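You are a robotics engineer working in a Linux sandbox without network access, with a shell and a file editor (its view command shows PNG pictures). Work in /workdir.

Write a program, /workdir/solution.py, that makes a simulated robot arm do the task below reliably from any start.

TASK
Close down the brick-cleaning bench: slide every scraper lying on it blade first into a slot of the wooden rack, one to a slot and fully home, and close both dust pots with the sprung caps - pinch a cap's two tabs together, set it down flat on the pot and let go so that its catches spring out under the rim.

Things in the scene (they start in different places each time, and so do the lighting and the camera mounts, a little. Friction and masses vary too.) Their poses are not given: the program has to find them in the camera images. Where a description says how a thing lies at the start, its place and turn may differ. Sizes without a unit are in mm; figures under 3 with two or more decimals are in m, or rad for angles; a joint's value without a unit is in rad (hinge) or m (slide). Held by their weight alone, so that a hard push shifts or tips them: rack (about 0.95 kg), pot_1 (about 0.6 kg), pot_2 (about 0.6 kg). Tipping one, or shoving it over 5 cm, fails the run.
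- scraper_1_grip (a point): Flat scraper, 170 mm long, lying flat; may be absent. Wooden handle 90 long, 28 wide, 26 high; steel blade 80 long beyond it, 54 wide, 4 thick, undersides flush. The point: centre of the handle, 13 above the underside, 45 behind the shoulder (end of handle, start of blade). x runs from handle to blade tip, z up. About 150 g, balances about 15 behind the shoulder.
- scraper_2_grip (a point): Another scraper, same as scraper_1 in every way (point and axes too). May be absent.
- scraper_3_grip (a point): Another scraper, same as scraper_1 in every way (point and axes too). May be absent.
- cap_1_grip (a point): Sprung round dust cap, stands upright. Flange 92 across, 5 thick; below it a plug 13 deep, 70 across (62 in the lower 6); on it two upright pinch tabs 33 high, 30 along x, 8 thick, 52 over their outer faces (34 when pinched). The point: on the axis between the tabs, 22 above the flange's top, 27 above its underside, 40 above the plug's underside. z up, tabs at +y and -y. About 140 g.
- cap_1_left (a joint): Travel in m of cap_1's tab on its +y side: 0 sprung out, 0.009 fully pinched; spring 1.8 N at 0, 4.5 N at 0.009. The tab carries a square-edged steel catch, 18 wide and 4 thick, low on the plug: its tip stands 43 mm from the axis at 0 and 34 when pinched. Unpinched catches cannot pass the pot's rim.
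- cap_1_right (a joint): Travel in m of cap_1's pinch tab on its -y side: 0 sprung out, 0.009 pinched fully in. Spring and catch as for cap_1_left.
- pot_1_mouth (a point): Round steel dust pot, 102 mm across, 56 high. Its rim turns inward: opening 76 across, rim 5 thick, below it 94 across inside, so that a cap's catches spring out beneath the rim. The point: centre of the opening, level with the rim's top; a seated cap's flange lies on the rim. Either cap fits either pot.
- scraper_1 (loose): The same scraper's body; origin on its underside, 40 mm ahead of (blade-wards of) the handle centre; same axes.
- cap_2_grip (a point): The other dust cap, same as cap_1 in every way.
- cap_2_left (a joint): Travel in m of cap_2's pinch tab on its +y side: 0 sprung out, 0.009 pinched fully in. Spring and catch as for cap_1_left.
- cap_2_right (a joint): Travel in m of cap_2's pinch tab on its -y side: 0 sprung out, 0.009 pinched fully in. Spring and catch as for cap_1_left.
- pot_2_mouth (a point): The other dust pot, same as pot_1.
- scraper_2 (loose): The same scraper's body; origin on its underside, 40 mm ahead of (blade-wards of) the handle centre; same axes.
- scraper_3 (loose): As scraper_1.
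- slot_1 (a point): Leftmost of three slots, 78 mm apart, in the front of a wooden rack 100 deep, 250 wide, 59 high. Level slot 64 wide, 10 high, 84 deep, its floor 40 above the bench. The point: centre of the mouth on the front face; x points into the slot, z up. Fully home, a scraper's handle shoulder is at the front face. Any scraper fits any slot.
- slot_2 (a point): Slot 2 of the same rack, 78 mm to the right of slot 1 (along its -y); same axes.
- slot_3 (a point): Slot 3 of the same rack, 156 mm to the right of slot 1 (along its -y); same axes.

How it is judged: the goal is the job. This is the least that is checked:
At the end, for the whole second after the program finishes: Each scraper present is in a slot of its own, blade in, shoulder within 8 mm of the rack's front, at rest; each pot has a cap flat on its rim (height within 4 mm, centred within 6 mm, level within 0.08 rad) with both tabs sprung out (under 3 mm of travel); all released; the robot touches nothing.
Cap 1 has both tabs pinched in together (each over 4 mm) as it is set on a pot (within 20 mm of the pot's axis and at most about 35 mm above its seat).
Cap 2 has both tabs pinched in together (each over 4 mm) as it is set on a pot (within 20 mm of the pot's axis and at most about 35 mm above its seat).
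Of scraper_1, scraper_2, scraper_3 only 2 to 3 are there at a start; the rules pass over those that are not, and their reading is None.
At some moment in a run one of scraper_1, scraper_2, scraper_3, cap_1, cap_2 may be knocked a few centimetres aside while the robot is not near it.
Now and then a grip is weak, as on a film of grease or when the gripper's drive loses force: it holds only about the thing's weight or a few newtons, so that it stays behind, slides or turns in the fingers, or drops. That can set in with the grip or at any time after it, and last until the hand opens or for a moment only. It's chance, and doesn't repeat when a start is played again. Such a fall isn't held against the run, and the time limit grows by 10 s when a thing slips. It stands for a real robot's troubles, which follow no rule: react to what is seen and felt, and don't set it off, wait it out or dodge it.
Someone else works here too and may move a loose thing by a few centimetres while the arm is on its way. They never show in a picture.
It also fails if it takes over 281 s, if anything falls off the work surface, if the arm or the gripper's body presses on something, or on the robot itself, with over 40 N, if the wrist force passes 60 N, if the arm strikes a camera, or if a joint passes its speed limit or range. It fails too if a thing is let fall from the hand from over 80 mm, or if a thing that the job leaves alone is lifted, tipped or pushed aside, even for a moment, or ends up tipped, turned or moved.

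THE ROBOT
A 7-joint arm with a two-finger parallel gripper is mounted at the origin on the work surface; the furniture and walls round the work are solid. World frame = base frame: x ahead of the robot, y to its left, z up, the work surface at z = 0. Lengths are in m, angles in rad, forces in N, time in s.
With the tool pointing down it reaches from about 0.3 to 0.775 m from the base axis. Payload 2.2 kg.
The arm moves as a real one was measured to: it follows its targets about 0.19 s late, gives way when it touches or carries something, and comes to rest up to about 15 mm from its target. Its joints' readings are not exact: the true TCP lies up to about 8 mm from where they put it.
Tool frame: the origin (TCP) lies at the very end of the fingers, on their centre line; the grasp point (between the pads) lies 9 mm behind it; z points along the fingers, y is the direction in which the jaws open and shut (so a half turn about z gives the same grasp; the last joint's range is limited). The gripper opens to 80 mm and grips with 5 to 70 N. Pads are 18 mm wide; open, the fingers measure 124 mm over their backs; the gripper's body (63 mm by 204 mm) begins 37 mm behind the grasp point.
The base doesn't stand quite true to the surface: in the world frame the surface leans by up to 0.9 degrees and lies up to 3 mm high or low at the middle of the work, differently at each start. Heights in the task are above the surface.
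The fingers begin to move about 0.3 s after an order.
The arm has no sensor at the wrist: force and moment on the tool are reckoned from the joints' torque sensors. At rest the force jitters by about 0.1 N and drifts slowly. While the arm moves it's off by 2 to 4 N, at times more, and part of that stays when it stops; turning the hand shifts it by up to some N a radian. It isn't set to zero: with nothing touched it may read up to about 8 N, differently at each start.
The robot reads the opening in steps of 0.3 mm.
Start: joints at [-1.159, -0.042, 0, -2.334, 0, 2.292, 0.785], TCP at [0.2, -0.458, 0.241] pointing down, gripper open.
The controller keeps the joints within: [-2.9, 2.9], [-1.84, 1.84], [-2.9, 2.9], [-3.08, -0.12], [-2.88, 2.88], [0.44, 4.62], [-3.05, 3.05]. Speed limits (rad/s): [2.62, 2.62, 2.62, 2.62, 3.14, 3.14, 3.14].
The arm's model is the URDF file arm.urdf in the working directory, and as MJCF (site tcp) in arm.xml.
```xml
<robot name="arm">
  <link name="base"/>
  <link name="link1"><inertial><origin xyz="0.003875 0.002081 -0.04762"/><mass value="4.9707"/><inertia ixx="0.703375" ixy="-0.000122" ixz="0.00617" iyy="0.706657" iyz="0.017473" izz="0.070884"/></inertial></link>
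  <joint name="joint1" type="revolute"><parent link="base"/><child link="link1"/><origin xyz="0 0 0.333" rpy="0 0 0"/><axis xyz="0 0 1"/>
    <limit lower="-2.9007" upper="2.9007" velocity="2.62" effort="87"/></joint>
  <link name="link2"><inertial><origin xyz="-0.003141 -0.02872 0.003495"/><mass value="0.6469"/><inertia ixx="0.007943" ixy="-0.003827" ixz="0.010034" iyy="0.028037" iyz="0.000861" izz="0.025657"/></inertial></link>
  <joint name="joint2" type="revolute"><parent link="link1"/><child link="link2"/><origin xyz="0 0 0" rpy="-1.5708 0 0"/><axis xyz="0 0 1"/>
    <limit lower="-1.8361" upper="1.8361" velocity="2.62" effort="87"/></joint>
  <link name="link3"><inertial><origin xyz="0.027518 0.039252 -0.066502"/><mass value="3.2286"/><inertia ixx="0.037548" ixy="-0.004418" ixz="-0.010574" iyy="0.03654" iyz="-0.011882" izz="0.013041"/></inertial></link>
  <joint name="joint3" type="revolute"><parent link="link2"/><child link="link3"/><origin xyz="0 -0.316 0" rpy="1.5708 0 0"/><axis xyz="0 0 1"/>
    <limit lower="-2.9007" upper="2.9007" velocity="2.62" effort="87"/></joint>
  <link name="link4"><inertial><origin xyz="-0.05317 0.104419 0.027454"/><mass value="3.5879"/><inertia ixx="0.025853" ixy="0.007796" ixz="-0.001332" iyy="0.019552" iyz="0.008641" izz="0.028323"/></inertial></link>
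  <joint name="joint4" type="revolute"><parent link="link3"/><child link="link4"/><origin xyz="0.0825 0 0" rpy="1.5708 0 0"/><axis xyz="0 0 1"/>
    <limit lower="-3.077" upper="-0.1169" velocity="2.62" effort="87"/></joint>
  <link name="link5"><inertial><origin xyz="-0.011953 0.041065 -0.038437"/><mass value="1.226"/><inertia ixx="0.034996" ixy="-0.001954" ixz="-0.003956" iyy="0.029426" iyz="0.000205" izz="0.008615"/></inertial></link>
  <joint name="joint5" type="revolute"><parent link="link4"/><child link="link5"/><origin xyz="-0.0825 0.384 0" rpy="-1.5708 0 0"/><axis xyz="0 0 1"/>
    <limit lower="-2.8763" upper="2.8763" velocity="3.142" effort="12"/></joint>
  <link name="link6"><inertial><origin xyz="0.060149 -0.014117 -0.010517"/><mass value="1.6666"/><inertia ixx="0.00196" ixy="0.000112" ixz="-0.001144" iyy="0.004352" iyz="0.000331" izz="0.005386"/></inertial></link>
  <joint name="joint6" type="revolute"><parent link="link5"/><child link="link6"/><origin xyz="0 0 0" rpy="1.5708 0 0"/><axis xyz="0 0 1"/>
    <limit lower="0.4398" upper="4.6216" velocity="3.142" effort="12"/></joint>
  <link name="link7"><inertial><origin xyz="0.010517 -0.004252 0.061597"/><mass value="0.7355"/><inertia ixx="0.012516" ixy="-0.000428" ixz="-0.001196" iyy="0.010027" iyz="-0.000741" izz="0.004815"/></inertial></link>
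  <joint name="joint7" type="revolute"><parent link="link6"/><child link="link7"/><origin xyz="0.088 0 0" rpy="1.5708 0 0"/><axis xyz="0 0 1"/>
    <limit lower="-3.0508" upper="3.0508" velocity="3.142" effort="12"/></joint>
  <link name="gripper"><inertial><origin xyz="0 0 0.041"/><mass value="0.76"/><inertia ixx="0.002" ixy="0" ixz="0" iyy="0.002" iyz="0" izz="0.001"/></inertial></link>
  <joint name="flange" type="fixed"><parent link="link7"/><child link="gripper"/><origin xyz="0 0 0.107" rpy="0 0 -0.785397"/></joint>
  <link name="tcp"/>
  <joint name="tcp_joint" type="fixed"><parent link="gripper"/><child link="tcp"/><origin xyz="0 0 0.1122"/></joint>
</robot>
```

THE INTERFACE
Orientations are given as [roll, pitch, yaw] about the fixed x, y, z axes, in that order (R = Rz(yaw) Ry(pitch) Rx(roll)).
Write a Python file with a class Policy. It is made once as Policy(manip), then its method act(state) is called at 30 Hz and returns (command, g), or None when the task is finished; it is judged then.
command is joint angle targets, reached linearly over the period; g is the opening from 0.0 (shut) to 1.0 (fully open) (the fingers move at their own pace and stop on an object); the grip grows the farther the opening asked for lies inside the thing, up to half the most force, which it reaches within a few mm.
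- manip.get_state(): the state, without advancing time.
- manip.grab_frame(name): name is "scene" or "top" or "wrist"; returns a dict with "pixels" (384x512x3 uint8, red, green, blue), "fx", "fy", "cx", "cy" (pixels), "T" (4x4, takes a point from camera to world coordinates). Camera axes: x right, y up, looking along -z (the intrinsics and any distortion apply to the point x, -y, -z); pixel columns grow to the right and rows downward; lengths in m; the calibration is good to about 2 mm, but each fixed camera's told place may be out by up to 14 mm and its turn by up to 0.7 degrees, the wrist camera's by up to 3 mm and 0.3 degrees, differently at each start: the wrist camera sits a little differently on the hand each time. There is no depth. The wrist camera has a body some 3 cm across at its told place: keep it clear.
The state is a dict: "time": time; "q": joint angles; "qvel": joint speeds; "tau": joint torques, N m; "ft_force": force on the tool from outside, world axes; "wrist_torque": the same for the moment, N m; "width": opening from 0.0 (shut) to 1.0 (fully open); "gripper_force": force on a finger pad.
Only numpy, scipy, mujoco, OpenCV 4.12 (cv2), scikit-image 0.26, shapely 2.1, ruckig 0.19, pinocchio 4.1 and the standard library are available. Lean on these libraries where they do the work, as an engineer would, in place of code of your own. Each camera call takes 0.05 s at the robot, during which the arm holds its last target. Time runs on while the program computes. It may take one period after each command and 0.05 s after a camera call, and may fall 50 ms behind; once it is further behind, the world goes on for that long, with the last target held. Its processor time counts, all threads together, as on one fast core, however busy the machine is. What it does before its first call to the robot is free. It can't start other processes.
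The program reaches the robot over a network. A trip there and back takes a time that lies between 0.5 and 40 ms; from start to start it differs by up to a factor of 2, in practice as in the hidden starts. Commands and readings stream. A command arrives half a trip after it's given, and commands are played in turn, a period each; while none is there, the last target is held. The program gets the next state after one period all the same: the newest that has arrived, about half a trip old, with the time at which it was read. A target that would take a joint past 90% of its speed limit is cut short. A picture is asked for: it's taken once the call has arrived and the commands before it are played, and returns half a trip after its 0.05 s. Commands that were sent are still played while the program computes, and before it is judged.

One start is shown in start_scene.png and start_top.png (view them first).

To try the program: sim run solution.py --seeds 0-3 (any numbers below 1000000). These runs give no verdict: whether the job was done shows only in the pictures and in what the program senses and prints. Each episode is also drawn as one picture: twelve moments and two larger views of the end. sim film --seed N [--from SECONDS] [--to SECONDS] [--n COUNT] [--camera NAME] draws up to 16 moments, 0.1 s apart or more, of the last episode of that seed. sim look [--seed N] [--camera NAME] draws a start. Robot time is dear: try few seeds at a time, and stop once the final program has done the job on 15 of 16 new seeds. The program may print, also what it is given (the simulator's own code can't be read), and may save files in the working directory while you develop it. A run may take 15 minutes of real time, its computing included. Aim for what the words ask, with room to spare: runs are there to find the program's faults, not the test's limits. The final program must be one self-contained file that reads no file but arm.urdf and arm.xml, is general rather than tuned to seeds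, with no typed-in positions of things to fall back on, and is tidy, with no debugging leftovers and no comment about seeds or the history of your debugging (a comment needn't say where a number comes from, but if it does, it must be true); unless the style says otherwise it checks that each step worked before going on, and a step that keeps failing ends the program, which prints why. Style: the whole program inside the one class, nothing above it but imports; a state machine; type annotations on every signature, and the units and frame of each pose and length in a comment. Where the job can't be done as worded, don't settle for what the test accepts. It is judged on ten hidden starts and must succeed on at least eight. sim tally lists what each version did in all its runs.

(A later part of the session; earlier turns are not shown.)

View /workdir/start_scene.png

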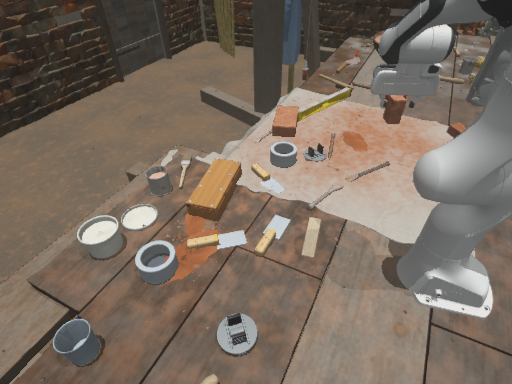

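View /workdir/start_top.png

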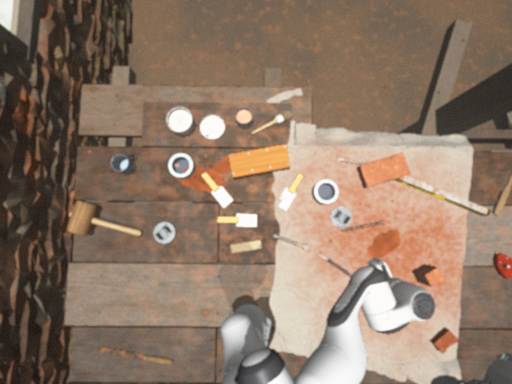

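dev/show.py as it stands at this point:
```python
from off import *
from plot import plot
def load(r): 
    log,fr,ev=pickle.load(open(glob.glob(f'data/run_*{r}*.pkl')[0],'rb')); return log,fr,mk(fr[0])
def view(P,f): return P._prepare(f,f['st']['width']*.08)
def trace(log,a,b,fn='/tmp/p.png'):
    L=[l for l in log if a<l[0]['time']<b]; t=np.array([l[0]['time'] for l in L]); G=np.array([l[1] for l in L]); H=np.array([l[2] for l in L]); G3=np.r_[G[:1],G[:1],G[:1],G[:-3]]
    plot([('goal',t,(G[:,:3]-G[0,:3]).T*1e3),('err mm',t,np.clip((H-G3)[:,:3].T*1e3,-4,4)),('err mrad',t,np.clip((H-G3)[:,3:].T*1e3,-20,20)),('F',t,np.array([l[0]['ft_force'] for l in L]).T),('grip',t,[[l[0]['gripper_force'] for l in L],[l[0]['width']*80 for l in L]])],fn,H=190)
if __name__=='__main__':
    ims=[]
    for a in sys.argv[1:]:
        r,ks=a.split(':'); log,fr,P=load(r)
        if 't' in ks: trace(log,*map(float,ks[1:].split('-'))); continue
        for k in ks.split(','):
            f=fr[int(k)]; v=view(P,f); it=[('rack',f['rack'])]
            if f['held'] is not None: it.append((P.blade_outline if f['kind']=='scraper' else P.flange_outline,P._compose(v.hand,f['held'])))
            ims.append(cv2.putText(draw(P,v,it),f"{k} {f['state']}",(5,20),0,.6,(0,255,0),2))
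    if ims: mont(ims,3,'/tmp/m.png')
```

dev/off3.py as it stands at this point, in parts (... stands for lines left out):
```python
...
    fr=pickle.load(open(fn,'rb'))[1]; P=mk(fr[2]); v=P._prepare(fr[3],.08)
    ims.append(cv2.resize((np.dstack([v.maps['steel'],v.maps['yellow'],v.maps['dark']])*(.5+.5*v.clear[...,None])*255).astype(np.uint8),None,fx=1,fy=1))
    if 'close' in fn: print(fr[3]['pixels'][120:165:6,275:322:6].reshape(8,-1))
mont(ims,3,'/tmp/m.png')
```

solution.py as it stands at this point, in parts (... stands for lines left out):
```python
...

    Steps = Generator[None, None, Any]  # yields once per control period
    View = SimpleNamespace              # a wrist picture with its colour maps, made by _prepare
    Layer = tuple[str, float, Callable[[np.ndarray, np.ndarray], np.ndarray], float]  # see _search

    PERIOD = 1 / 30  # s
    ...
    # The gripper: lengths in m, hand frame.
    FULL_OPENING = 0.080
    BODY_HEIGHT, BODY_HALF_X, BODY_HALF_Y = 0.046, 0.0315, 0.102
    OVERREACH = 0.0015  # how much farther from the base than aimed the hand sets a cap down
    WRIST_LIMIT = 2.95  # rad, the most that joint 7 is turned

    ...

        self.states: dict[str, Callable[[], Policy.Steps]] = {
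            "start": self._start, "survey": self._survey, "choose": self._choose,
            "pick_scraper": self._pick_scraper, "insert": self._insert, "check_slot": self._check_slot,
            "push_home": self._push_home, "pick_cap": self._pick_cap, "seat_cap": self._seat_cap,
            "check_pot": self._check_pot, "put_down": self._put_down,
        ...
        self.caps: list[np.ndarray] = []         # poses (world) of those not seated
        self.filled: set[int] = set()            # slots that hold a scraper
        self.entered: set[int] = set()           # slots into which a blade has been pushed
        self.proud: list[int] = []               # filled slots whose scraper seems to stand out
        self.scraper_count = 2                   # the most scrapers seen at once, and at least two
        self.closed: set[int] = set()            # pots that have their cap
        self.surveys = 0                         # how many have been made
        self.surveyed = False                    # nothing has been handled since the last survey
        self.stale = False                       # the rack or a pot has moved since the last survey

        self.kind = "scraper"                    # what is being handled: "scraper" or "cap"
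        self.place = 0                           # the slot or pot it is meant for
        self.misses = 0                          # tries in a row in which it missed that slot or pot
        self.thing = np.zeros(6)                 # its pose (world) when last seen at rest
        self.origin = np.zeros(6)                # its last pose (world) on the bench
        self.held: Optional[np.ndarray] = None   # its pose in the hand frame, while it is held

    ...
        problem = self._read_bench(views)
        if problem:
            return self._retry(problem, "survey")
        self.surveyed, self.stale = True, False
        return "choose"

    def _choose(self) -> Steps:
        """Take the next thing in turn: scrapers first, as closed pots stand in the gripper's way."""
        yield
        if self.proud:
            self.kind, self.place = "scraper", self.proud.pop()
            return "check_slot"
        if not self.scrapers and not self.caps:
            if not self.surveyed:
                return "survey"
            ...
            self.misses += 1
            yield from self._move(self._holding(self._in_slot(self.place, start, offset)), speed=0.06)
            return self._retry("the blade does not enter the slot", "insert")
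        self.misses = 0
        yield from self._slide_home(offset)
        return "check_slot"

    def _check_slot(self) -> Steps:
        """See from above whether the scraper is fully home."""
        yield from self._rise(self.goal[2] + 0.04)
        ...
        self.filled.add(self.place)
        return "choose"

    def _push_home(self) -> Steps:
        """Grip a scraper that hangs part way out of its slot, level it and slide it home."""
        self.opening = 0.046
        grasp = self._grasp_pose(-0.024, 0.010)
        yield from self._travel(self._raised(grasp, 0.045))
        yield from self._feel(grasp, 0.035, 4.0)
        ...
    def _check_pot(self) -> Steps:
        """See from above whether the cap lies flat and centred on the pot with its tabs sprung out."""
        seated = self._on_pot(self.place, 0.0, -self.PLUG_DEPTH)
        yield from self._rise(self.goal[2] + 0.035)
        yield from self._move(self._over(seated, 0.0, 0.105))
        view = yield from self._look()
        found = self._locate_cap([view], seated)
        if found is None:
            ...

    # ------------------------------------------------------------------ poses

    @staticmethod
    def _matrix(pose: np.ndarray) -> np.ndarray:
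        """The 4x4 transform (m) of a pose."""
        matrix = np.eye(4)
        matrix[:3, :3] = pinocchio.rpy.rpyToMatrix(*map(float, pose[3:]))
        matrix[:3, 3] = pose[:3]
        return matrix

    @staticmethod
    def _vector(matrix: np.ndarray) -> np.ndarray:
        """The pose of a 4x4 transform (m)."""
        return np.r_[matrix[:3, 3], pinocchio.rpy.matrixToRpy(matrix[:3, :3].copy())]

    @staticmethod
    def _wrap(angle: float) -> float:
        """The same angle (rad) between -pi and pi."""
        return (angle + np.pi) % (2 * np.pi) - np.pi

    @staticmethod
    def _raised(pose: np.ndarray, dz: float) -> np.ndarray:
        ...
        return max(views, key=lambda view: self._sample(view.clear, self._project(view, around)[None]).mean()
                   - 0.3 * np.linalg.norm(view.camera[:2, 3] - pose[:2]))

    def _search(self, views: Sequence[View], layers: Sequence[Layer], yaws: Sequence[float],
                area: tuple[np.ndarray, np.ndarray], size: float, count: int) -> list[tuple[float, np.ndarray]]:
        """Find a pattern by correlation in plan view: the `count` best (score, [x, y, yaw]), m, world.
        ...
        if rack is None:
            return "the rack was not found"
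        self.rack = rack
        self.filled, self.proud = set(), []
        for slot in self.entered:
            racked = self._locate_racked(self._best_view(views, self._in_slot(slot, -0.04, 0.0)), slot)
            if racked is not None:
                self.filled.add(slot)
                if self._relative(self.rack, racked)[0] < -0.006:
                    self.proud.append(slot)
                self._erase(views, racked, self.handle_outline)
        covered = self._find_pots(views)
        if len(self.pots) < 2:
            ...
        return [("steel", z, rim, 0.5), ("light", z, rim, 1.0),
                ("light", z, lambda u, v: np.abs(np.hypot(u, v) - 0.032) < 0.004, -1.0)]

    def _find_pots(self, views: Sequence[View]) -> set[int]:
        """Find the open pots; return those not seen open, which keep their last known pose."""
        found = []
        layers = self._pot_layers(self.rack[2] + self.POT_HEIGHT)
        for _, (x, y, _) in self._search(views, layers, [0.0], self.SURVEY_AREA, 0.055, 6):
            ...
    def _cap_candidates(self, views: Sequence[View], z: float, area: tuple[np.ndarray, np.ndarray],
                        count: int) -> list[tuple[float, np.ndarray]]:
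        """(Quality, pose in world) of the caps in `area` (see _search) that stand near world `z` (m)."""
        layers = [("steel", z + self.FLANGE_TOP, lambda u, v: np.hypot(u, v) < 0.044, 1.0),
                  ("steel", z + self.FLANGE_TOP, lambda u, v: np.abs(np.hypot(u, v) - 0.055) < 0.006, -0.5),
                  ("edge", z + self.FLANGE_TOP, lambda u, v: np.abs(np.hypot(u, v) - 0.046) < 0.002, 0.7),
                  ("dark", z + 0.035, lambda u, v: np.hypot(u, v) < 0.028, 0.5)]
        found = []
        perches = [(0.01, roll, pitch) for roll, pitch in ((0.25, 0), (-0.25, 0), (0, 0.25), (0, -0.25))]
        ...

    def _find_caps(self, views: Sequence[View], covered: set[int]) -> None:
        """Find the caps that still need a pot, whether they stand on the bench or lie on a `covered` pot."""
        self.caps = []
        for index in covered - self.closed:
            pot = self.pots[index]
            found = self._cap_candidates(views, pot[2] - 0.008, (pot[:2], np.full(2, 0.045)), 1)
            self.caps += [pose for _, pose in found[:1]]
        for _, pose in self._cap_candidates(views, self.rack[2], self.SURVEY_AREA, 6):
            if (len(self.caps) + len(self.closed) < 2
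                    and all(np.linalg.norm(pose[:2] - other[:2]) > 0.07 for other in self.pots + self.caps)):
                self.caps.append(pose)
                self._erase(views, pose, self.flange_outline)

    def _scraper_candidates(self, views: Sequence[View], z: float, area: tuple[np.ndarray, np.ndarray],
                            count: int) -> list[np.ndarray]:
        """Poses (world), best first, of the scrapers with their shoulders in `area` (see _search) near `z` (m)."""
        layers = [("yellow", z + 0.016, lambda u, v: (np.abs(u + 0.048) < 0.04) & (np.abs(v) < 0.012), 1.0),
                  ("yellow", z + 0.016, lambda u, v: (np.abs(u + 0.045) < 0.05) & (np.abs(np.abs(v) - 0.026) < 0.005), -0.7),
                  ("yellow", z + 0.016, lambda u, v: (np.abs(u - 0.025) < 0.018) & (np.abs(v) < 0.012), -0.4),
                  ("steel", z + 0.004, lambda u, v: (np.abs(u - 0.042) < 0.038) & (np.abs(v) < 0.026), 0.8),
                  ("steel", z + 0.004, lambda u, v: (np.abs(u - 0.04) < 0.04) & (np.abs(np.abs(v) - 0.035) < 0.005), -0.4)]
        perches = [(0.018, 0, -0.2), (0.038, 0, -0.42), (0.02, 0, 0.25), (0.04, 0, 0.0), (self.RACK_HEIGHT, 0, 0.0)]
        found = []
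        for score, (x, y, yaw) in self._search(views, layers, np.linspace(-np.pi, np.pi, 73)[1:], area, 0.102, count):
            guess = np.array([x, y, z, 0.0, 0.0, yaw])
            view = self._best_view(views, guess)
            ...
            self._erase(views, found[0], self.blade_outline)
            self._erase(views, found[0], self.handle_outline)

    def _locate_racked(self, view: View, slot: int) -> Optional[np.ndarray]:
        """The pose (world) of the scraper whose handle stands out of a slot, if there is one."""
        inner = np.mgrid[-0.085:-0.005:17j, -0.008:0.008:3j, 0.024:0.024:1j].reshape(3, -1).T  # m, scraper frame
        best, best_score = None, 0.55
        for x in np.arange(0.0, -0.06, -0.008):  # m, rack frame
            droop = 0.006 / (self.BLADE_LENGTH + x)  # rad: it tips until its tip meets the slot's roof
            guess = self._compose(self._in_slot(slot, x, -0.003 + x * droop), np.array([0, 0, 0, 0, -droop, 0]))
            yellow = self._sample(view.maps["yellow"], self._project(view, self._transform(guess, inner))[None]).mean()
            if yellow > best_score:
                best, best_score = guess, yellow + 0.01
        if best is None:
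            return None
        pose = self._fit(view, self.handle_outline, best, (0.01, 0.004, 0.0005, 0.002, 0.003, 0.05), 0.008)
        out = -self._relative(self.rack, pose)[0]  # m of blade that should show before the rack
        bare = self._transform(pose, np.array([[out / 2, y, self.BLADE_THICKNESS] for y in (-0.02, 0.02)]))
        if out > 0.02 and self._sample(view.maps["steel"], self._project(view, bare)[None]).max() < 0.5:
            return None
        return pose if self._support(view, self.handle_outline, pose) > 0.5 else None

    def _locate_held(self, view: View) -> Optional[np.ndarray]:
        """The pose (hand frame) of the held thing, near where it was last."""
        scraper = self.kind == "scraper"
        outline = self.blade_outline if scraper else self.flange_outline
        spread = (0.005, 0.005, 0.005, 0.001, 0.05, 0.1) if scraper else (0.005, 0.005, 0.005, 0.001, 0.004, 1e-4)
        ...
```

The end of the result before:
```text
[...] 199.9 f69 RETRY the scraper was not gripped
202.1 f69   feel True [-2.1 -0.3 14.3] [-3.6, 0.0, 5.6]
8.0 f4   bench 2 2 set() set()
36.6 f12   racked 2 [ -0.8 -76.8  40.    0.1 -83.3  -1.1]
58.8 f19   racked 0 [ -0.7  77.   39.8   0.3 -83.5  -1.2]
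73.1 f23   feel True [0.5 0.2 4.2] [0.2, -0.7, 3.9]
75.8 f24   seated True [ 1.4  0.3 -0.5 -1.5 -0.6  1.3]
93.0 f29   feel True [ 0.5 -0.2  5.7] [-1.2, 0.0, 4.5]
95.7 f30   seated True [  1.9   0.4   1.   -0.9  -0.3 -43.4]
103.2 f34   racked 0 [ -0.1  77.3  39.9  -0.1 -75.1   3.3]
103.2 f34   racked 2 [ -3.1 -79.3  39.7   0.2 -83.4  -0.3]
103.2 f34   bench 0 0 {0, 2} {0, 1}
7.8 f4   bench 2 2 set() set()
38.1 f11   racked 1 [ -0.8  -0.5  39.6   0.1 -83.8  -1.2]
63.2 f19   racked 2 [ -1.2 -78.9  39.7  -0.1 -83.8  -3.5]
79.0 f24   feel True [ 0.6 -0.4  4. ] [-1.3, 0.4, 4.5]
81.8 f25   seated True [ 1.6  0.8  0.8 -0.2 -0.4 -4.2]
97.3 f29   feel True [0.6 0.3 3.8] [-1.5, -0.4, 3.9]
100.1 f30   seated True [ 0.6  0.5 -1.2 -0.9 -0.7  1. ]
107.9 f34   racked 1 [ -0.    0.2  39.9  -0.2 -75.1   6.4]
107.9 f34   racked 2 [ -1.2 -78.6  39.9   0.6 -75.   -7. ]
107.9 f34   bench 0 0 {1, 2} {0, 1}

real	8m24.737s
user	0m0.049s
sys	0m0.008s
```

```bash
cd /workdir; python - <<'EOF'
import sys; sys.path.insert(0,'dev')
from show import *
log,fr,P=load('346'); ims=[]
for k in (11,21,33,34,38,39,43,47,48):
    f=fr[k]; v=view(P,f); ims.append(draw(P,v,[('rack',f['rack'])]+[(P.handle_outline,P._compose(f['rack'],np.array([0,y,.04,0,-.075,0]))) for y in P.SLOT_Y[:2]]))
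mont(ims,3,'/tmp/m.png')
EOF
sed -n '/^100.3/,$p' data/run_*346.txt | head -60; grep -B8 -A6 RETRY data/run_*251.txt
```

View /tmp/m.png

View /workdir/pics/film_22_6.png

```text
100.3 f31   cap [ 534.9 -305.    44.     0.6   -0.6 -515.6] 0.0
100.3 f31   seated True [ 1.6  0.3  0.5  0.6 -0.6  3. ]
100.3 f31 == choose 1
100.5 f31 == survey 1
107.7 f35   rack [ 621.3  -11.7    6.7    0.7   -4.2 -106.6] 8
107.7 f35   racked 0 [ -0.5  77.6  39.9   0.2 -75.1  -2.7]
107.7 f35   racked 1 None
107.7 f35   bench 1 0 {0} {0, 1}
107.7 f35 == choose 1
109.0 f35 == pick_scraper 1
111.2 f36   scr None
111.2 f36 RETRY the scraper is not where it was seen
111.2 f36 == survey 1
119.0 f40   rack [ 621.7  -10.3    6.9    3.1   -7.5 -105.4] 10
119.0 f40   racked 0 [  0.7  78.1  40.    0.  -75.1   3.1]
119.0 f40   racked 1 None
119.0 f40   bench 0 0 {0} {0, 1}
119.0 f40 == choose 1
120.4 f40 RETRY a scraper was not found
120.4 f40 == survey 1
126.7 f44   rack [ 621.4  -11.2    6.9    2.3   -4.2 -104.5] 9
126.7 f44   racked 0 [ -0.3  77.9  39.9   0.1 -75.2  -1.5]
126.7 f44   racked 1 None
126.7 f44   bench 0 0 {0} {0, 1}
126.7 f44 == choose 1
127.6 f44 RETRY a scraper was not found
127.6 f44 == survey 1
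133.5 f48   rack [ 621.2  -11.7    6.8    1.8   -3.6 -106.5] 9
133.5 f48   racked 0 [ -0.4  77.6  39.9   0.2 -75.1  -2.4]
133.5 f48   racked 1 None
133.5 f48   bench 1 0 {0} {0, 1}
133.5 f48 == choose 1
135.8 f48 == pick_scraper 1
137.9 f49   scr [585.  -18.6  39.8   0.7  -1.  122.4]
139.6 f50   scr [ 585.8  -17.6   40.2  -12.9 -149.6  109.2]
142.9 f50   feel False [ 0.1 -0.2  0. ] [0.5, 0.3, -0.1]
145.2 f51   held None 25.9
145.2 f51 RETRY the scraper was not gripped
145.2 f51 == put_down 1
147.0 f51   feel True [ 0.6 -0.4 51.7] [-1.3, 0.5, 4.8]
147.9 f51 == pick_scraper 1
149.1 f52   scr [ 586.2  -20.    38.8  -20.2 -165.9  179.5]
150.5 f53   scr [585.4 -20.2  38.1   0.5  -1.3 200.2]
151.9 f54   scr [ 586.3  -19.5   39.2  -17.8 -164.5  179.1]
154.9 f54   feel False [ 0.2 -0.2  0.1] [-0.1, -0.3, 0.2]
157.2 f55 RETRY the scraper was not gripped
157.2 f55 == put_down 1
158.2 f55 == pick_scraper 1
159.4 f56   scr [ 581.2  -14.3   37.3   -9.5 -196.6   95.3]
160.9 f57   scr [ 581.2  -13.1   37.4   -7.1 -186.3   96.7]
163.9 f57   feel False [ 0.2 -0.1  0.1] [-0.4, 0.3, 0.3]
166.0 f58   held [ 16.6   1.3 -30.9  -0.1  85.1 -12.3] 26.2
166.8 f58 RETRY the scraper sits askew in the fingers
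166.8 f58 == put_down 1
167.7 f58 == survey 1
175.9 f62   rack [624.6  -8.8   7.1  -0.3  -8.8 -46.2] 8
175.9 f62   racked 0 [  1.1  77.9  40.   -0.4 -75.1   4.8]
175.9 f62   racked 1 None
175.9 f62   bench 1 0 {0} {0, 1}
175.9 f62 == choose 1
7.8 f4 == choose 0
10.0 f4 == pick_scraper 0
12.1 f5   scr [ 386.2  272.5    8.2    0.6   -1.4 1305.1]
13.7 f6   scr [ 385.4  272.5    7.6    0.6   -2.3 1305.9]
16.6 f6   feel False [ 0.  0. -0.] [-0.1, -0.2, 0.2]
18.7 f7   held [19.7 -0.5 -7.9 -0.  -4.5  2.9] 27.6
19.6 f7 == insert 0
22.1 f8   held [ 19.4  -0.6 -10.7   0.   16.4   0.6] 27.6
22.1 f8 RETRY the thing has slipped in the fingers
22.1 f8 == put_down 0
26.9 f8   feel True [ 1.   0.6 11. ] [-0.7, 0.4, 7.2]
27.8 f8 == pick_scraper 0
29.8 f9   scr [ 389.7  275.     8.     0.6   -1.5 1309.7]
31.6 f10   scr [ 389.   274.8    7.5    0.7   -2.6 1310.7]
34.5 f10   feel False [-0.   0.1 -0. ] [0.6, 0.0, -0.1]
```

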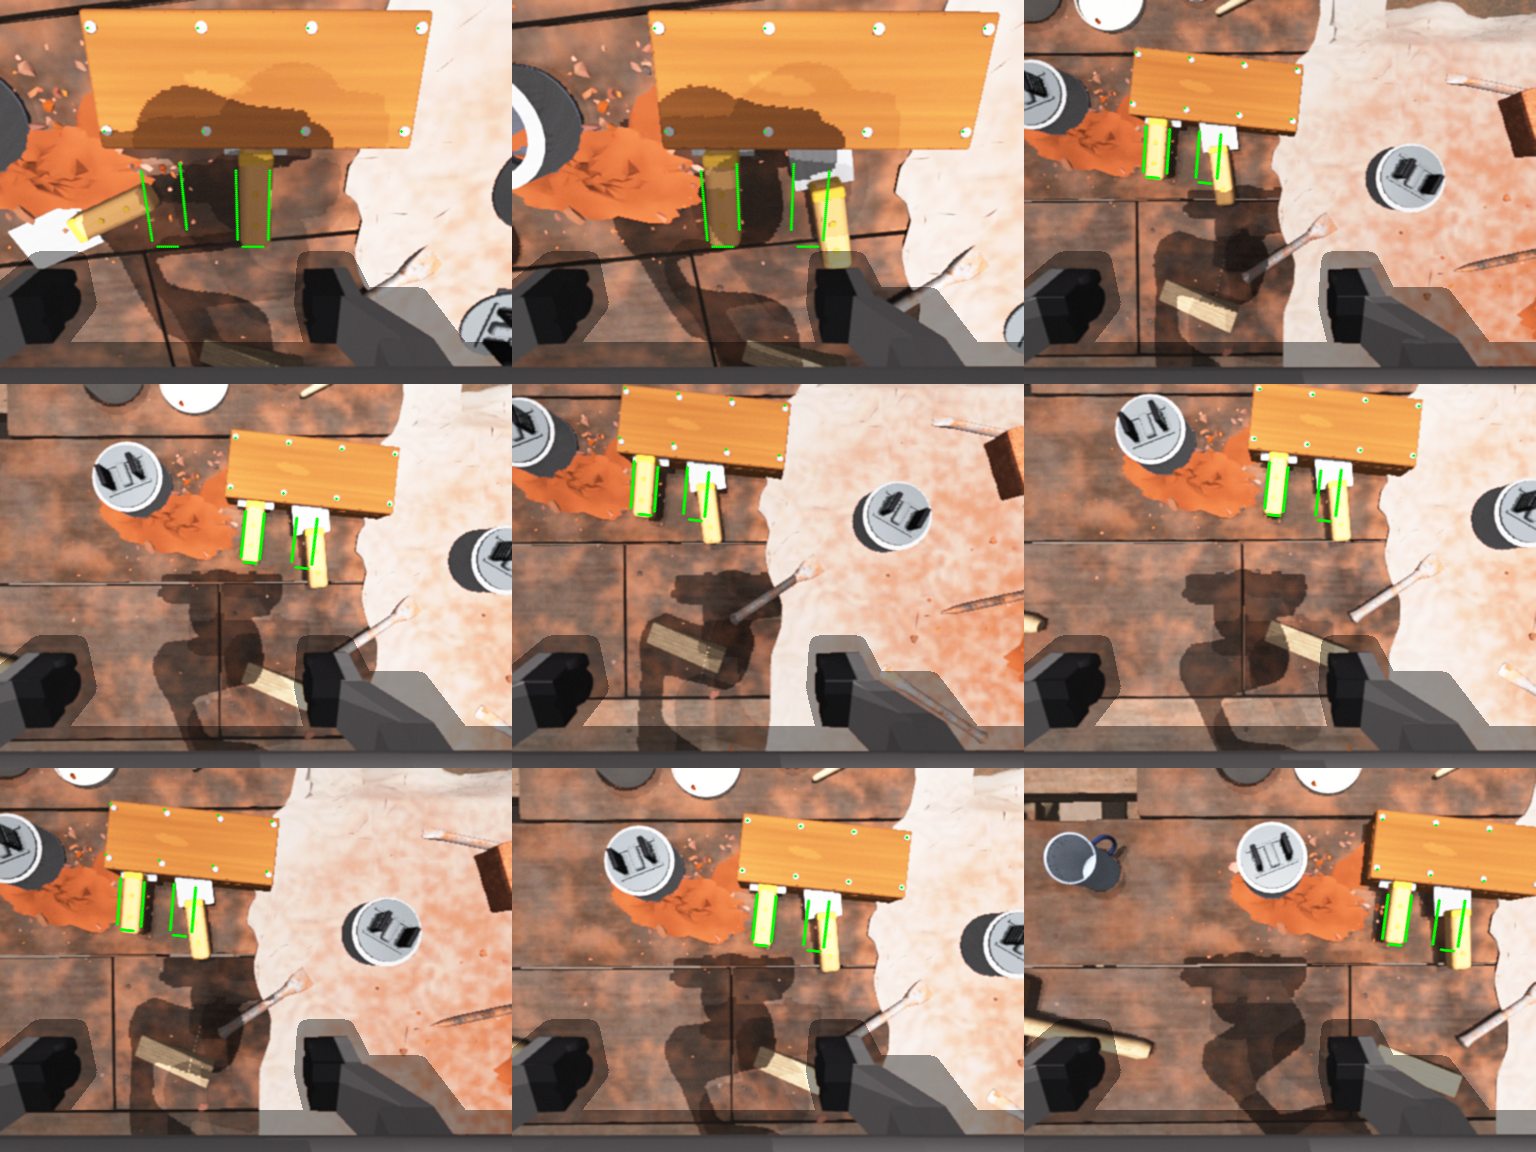

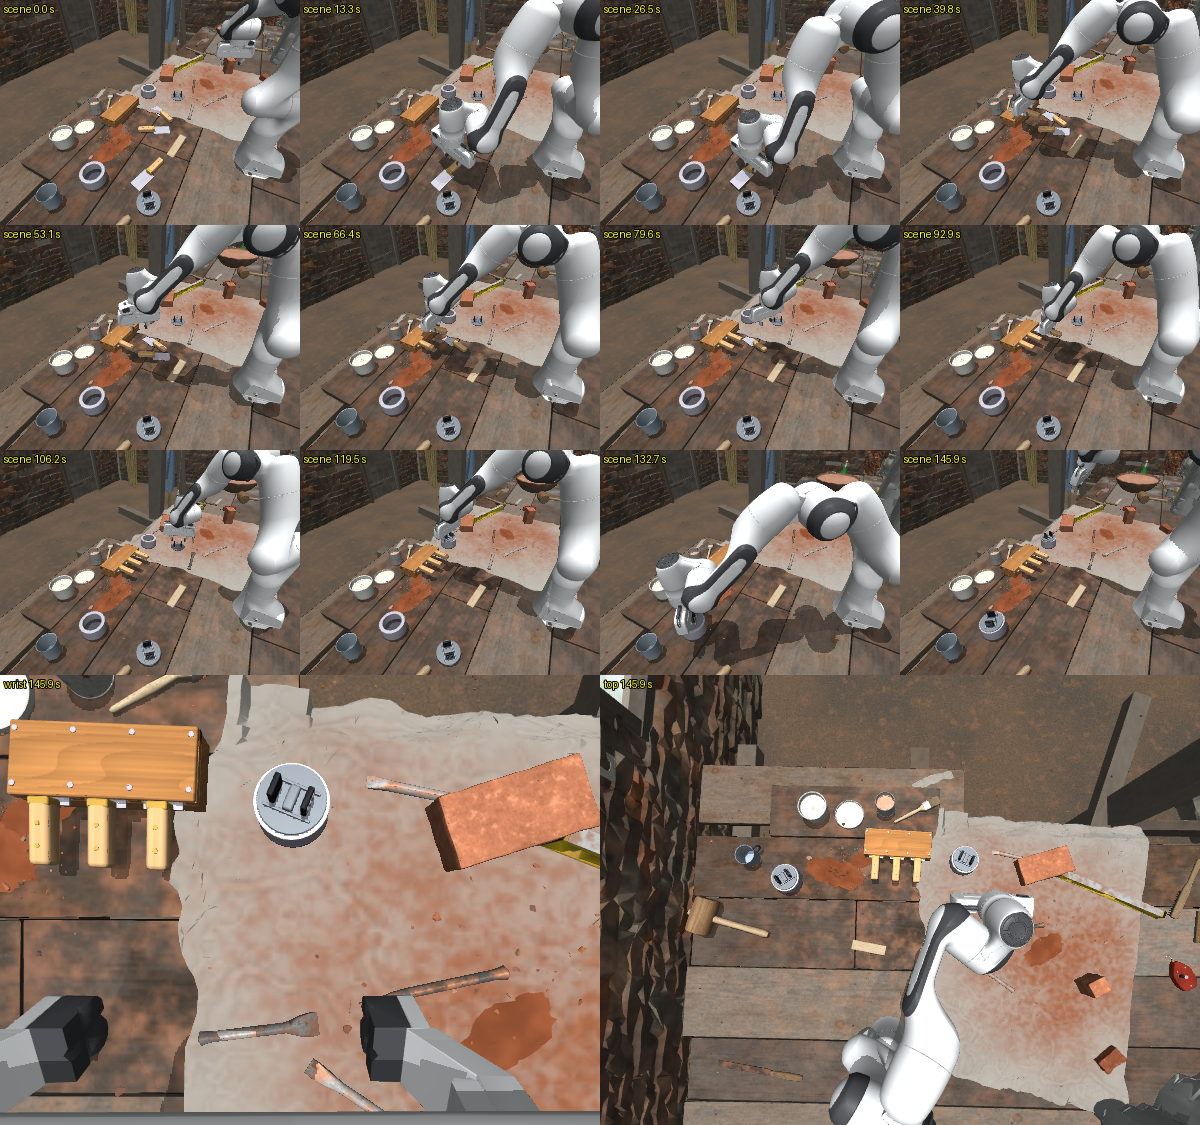

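```bash
cd /workdir; python - <<'EOF'
exec(open('dev/ed.py').read())
def between(a,b,new):
    i=s.index(a); j=s.index(b,i); rep(s[i:j],new)
between("    def _locate_racked(","    def _locate_held",'''    def _locate_racked(self, view: View, slot: int) -> Optional[np.ndarray]:
        """The pose (world) of the scraper whose blade is wholly or partly in a slot, if there is one."""
        layers = self._handle_layers(self.rack[2] + 0.056)
        area = (self._in_slot(slot, -0.032, 0.0)[:2], np.array([0.04, 0.03]))
        score, (x, y, yaw) = self._search([view], layers, self.rack[5] + np.arange(-0.42, 0.43, 0.06), area, 0.108, 1)[0]
        if score < 0.35:
            return None
        pose = np.array([x, y, self.rack[2] + 0.04, 0.0, 0.0, yaw])
        for reach in (0.008, 0.004):
            local = self._relative(self.rack, pose)
            out = np.clip(-local[0], 0.0, 0.07)  # m of blade before the rack
            # It tips over the slot's floor until its tip meets the roof or its handle the bench.
            droop = min(0.006 / (self.BLADE_LENGTH - out), 0.04 / (self.HANDLE_LENGTH + out))  # rad
            guess = self._compose(self.rack, np.r_[local[:2], 0.04 - out * droop, 0.0, -droop, local[5]])
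            outline = self.scraper_outline[self.scraper_outline[:, 0] < out - 0.006]
            pose = self._fit(view, outline, guess, (0.01, 0.005, 0.0005, 0.002, 0.003, 0.06), reach)
        local = self._relative(self.rack, pose)
        off_centre = local[1] - local[0] * np.tan(local[5]) - self.SLOT_Y[slot]  # m, at the slot's mouth
        fits = -0.068 < local[0] < 0.008 and abs(off_centre) < 0.012 and self._support(view, outline, pose) > 0.55
        return pose if fits else None

''')
between('''        layers = [("yellow", z + 0.016''','''        perches = [(0.018''','''        layers = self._handle_layers(z + 0.016) + [
            ("yellow", z + 0.016, self._band(0.007, 0.043, 0.0, 0.012), -0.4),
            ("steel", z + 0.004, self._band(0.004, 0.08, 0.0, 0.026), 0.8),
            ("steel", z + 0.004, self._band(0.0, 0.08, 0.03, 0.04), -0.4)]
''')
rep("    def _scraper_candidates(",'''    def _handle_layers(self, z: float) -> list[Layer]:
        """The pattern of a scraper's handle at world `z` (m): yellow, with none beside or behind it."""
        return [("yellow", z, self._band(-0.088, -0.008, 0.0, 0.012), 1.0),
                ("yellow", z, self._band(-0.095, 0.0, 0.021, 0.031), -0.6),
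                ("yellow", z, self._band(-0.104, -0.093, 0.0, 0.012), -0.2)]

    def _scraper_candidates(''')
rep("area, 0.102, count)","area, 0.108, count)")
rep("    def _search(self",'''    @staticmethod
    def _band(x0: float, x1: float, y0: float, y1: float) -> Mask:
        """The mask from `x0` to `x1` and, on both sides, from `y0` to `y1` (m, the thing's own frame)."""
        return lambda x, y: (x0 < x) & (x < x1) & (y0 <= np.abs(y)) & (np.abs(y) < y1)

    @staticmethod
    def _ring(inner: float, outer: float) -> Mask:
        """The mask between two radii (m) about the thing's own origin."""
        return lambda x, y: (inner <= np.hypot(x, y)) & (np.hypot(x, y) < outer)

    def _search(self''')
rep("    Layer = tuple[str, float, Callable[[np.ndarray, np.ndarray], np.ndarray], float]  # see _search","    Mask = Callable[[np.ndarray, np.ndarray], np.ndarray]  # over a thing's own x and y, m\n    Layer = tuple[str, float, Mask, float]  # see _search")
between("        def rim(u","    def _find_pots",'''        rim = self._ring(0.039, 0.05)
        return [("steel", z, rim, 0.5), ("light", z, rim, 1.0), ("light", z, self._ring(0.028, 0.036), -1.0)]

''')
between('''        layers = [("steel", z + self.FLANGE_TOP''','''        found = []''','''        layers = [("steel", z + self.FLANGE_TOP, self._ring(0.0, 0.044), 1.0),
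                  ("steel", z + self.FLANGE_TOP, self._ring(0.049, 0.061), -0.5),
                  ("edge", z + self.FLANGE_TOP, self._ring(0.044, 0.048), 0.7),
                  ("dark", z + 0.035, self._ring(0.0, 0.028), 0.5)]
''')
between("    def _check_slot(","    def _push_home",'''    def _check_rack(self) -> Steps:
        """See from above whether the scraper in each filled slot is fully home."""
        yield from self._rise(min(self.goal[2] + 0.04, 0.13))
        self.opening = self.FULL_OPENING
        yield from self._move(self._compose(np.r_[self.rack[:3], 0, 0, self.rack[5]],
                                            np.array([-0.03, 0.02, 0.225, 0, 0, 0])), speed=0.35)
        view = yield from self._look()
        rack = self._fit_rack(view, self.rack, tilt=0.01, needed=3)
        if rack is None:
            return self._retry("the rack is not where it was seen", "survey")
        self.rack = rack
        for slot in sorted(self.filled):
            self.kind, self.place = "scraper", slot
            found = self._locate_racked(view, slot)
            if found is None:
                return self._retry("the scraper is not in its slot", "survey")
            if self._relative(self.rack, found)[0] < -0.004:
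                self.thing = found
                return self._retry("the scraper is not fully home", "push_home")
        return "choose"

''')
rep('''        self.misses = 0
        yield from self._slide_home(offset)''','''        self.misses = 0
        self.filled.add(self.place)
        yield from self._slide_home(offset)''')
s=s.replace('"check_slot": self._check_slot','"check_rack": self._check_rack').replace('return "check_slot"','return "check_rack"')
rep('''        if self.proud:
            self.kind, self.place = "scraper", self.proud.pop()
            return "check_rack"
''','''        if self.doubted:
            self.kind, self.place = "cap", self.doubted.pop()
            return "check_pot"
''')
rep("        self.proud: list[int] = []               # filled slots whose scraper seems to stand out\n","")
rep("        self.surveys = 0 ","        self.doubted: list[int] = []             # closed pots that need a closer look\n        self.surveys = 0 ")
rep("self.filled, self.proud = set(), []","self.filled = set()")
rep('''                if self._relative(self.rack, racked)[0] < -0.006:
                    self.proud.append(slot)
''','')
rep('''        self.surveyed, self.stale = True, False
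        return "choose"''','''        self.surveyed, self.stale = True, False
        return "check_rack" if self.filled else "choose"''')
between("        self.caps = []\n        for index in covered","        for _, pose in self._cap_candidates(views, self.rack[2]",'''        self.caps, self.doubted = [], []
        for index in covered:
            pot = self.pots[index]
            found = self._cap_candidates(views, pot[2] - 0.008, (pot[:2], np.full(2, 0.045)), 1)
            if index not in self.closed:
                self.caps += [pose for _, pose in found[:1]]
            elif not found or np.linalg.norm(found[0][1][:2] - pot[:2]) > 0.008:
                self.doubted.append(index)
''')
rep('''        yield from self._rise(self.goal[2] + 0.035)
        yield from self._move(self._over(seated, 0.0, 0.105))
''','''        self.closed.discard(self.place)
        yield from self._rise(seated[2] + 0.065)
        yield from self._move(self._over(seated, 0.0, 0.105), speed=0.35)
''')
rep("self._grasp_pose(-0.024, 0.010)","self._grasp_pose(-0.024, 0.012)")
rep("OVERREACH = 0.0015","OVERREACH = 0.0025")
EOF
cat > dev/off8.py <<'EOF'
from show import *
for r in sys.argv[1:]:
    log,fr,P=load(r); print(r); grp=[]
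    for k,f in enumerate(fr):
        if f['state'] in('check_slot','check_rack') and k<30:
            v=view(P,f); P.rack=P._fit_rack(v,f['rack'],.01,3); print(k,[None if x is None else np.round(P._relative(P.rack,x)[[0,1,5]]*1e3,1) for x in [P._locate_racked(v,i) for i in range(3)]])
        if f['state']=='survey':
            grp.append(view(P,f))
            if len(grp)==4:
                if k>5: P.entered={0,1,2}; P.closed={0,1}; P.pots=f['pots']
                vs=[view(P,x) for x in fr[k-3:k+1]]
                print(k,'survey',P._read_bench(grp),P.filled,len(P.scrapers),len(P.caps),P.closed,P.doubted)
                if k>5:
                  print('   ',[None if x is None else np.round(P._relative(P.rack,x)[[0,1,5]]*1e3,1) for x in [P._locate_racked(P._best_view(vs,P._in_slot(i,-.04,0)),i) for i in range(3)]])
                  print('   ',[[(round(q,1),np.round((c-p)[:3]*1e3)) for q,c in P._cap_candidates(vs,p[2]-.008,(p[:2],np.full(2,.045)),1)] for p in P.pots])
                grp=[]
EOF
python dev/off8.py 346 251 685 526;  python dev/off.py | cut -c1-100
```

```text
346
4 survey  set() 2 2 set() []
11 [None, array([-0.5, -0.1,  2.6]), None]
21 [array([-0.9, 78.1,  0.5]), None, None]
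35 survey  {0, 1} 0 0 {0, 1} []
    [array([-0.6, 77.5, -5.5]), array([-29.3, -10.6, 210.4]), None]
    [[(3.8, array([  3.,   2., -14.])), (2.6, array([-13.,   1.,  33.]))], [(3.5, array([ -0.,  -5., -13.])), (2.8, array([-3., -2.,  5.]))]]
40 survey  {0, 1} 0 0 {0, 1} []
    [array([ 0.6, 78.1,  3.1]), array([-29.7, -10.6, 210.4]), None]
    [[(3.6, array([  4.,   4., -14.])), (2.7, array([-19.,   3.,  32.]))], [(3.8, array([ -1.,  -4., -14.])), (3.1, array([-5., -2.,  2.]))]]
44 survey  {0, 1} 0 0 {0, 1} []
    [array([-0.4, 77.9, -2. ]), array([-29.4, -10.4, 208.9]), None]
    [[(3.8, array([  3.,   2., -14.])), (3.2, array([-7.,  0.,  6.]))], [(3.8, array([ -1.,  -4., -13.])), (3.5, array([-2., -3., -4.]))]]
48 survey  {0, 1} 0 0 {0, 1} []
    [array([-0.5, 77.5, -5.4]), array([-29.2, -10.5, 210.5]), None]
    [[(3.8, array([  3.,   2., -14.])), (2.6, array([-13.,   1.,  33.]))], [(3.5, array([ -0.,  -5., -13.])), (2.9, array([-3., -2.,  6.]))]]
62 survey  {0, 1} 0 0 {0, 1} []
    [array([ 1.1, 78. ,  5.3]), array([-67.1, -13.5, 208.9]), None]
    [[(3.6, array([  4.,   4., -14.])), (2.6, array([-19.,   3.,  32.]))], [(3.8, array([ -1.,  -4., -14.])), (3.1, array([-5., -1.,  2.]))]]
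251
4 survey  set() 3 2 set() []
15 [array([-0.2, 77.3,  2.3]), None, None]
22 [array([-1.1, 77.8,  2.3]), array([-0.3,  0.9, 22.8]), None]
44 survey  {0, 1, 2} 0 0 {0, 1} [0]
    [array([ 4.5, 80. , -1.3]), array([  0.5,  -2.2, -71.5]), array([ -1.3, -78. ,   3.9])]
    [[(2.5, array([ -7., -16.,  33.]))], [(3.4, array([-2., -3., -3.])), (3.3, array([ -0.,  -3., -11.]))]]
685
4 survey  set() 2 2 set() []
11 [None, array([-0.6, -0.7, -3.9]), None]
19 [None, array([-0.1, -0.4,  5.8]), array([ -1.6, -79. ,  -5.4])]
34 survey  {1, 2} 0 0 {0, 1} []
    [None, array([-0.2,  0.3,  7.5]), array([ -1.5, -78.7,  -6.8])]
    [[(3.4, array([  0.,  -5., -12.])), (2.7, array([-8., -1., 30.]))], [(2.9, array([  4.,   1., -11.])), (2.5, array([-12.,  -5.,  34.]))]]
526
4 survey  set() 2 2 set() []
12 [None, None, array([ -0.7, -76.8,  -2.5])]
19 [array([-0.6, 77. ,  1.2]), None, array([ -0.2, -77.6, -12.4])]
34 survey  {0} 0 0 {0, 1} [1]
    [array([-0.3, 77.3,  2.8]), None, None]
    [[(3.3, array([ 0., -4., -1.])), (3.3, array([  2.,  -4., -11.]))], [(2.4, array([-14.,  -1.,  36.]))]]
data/close_20898271.pkl  2.76 [ 0.6366  0.0253  0.0007 -0.0057  0.0036  0.1867] 2 2 3 set() [58.2, 5
data/survey_20956723.pkl  2.8 [ 0.626  -0.0025  0.0026 -0.001  -0.0061 -0.1625] 2 2 3 set() [50.5, 5
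data/survey_20957344.pkl  2.42 [ 0.617   0.12    0.0044  0.0051 -0.0066 -0.1056] 2 2 2 set() [57.8, 
data/survey_20958561.pkl  2.85 [ 0.6173  0.0685  0.0034 -0.0022 -0.0105  0.0382] 2 2 3 set() [53.3, 
data/survey_20958608.pkl  3.08 [ 0.6261  0.0368  0.0017 -0.0073 -0.0011  0.1617] 2 2 3 set() [57.6, 
data/survey_20982177.pkl  2.67 [ 0.6657 -0.0241  0.006  -0.0029 -0.0009 -0.0448] 2 2 3 set() [57.8, 
data/survey_20988569.pkl  3.14 [ 0.6194 -0.0119  0.006  -0.0005 -0.0069 -0.1043] 2 2 2 set() [57.9, 
data/survey_21001278.pkl  2.49 [ 0.6509 -0.0476  0.0032 -0.0079 -0.0022  0.1183] 2 2 2 set() [55.2, 
data/survey_21001420.pkl  2.37 [ 0.65    0.0428  0.0007 -0.0071 -0.0028  0.1186] 2 2 2 set() [55.8, 
data/survey_21005034.pkl  2.58 [ 0.5676  0.0243  0.001  -0.0004 -0.0018 -0.1335] 2 2 3 set() [52.0, 
data/survey_21015642.pkl  2.86 [ 0.6509 -0.0697  0.0014 -0.0113 -0.0082 -0.184 ] 2 2 2 set() [53.7,
```

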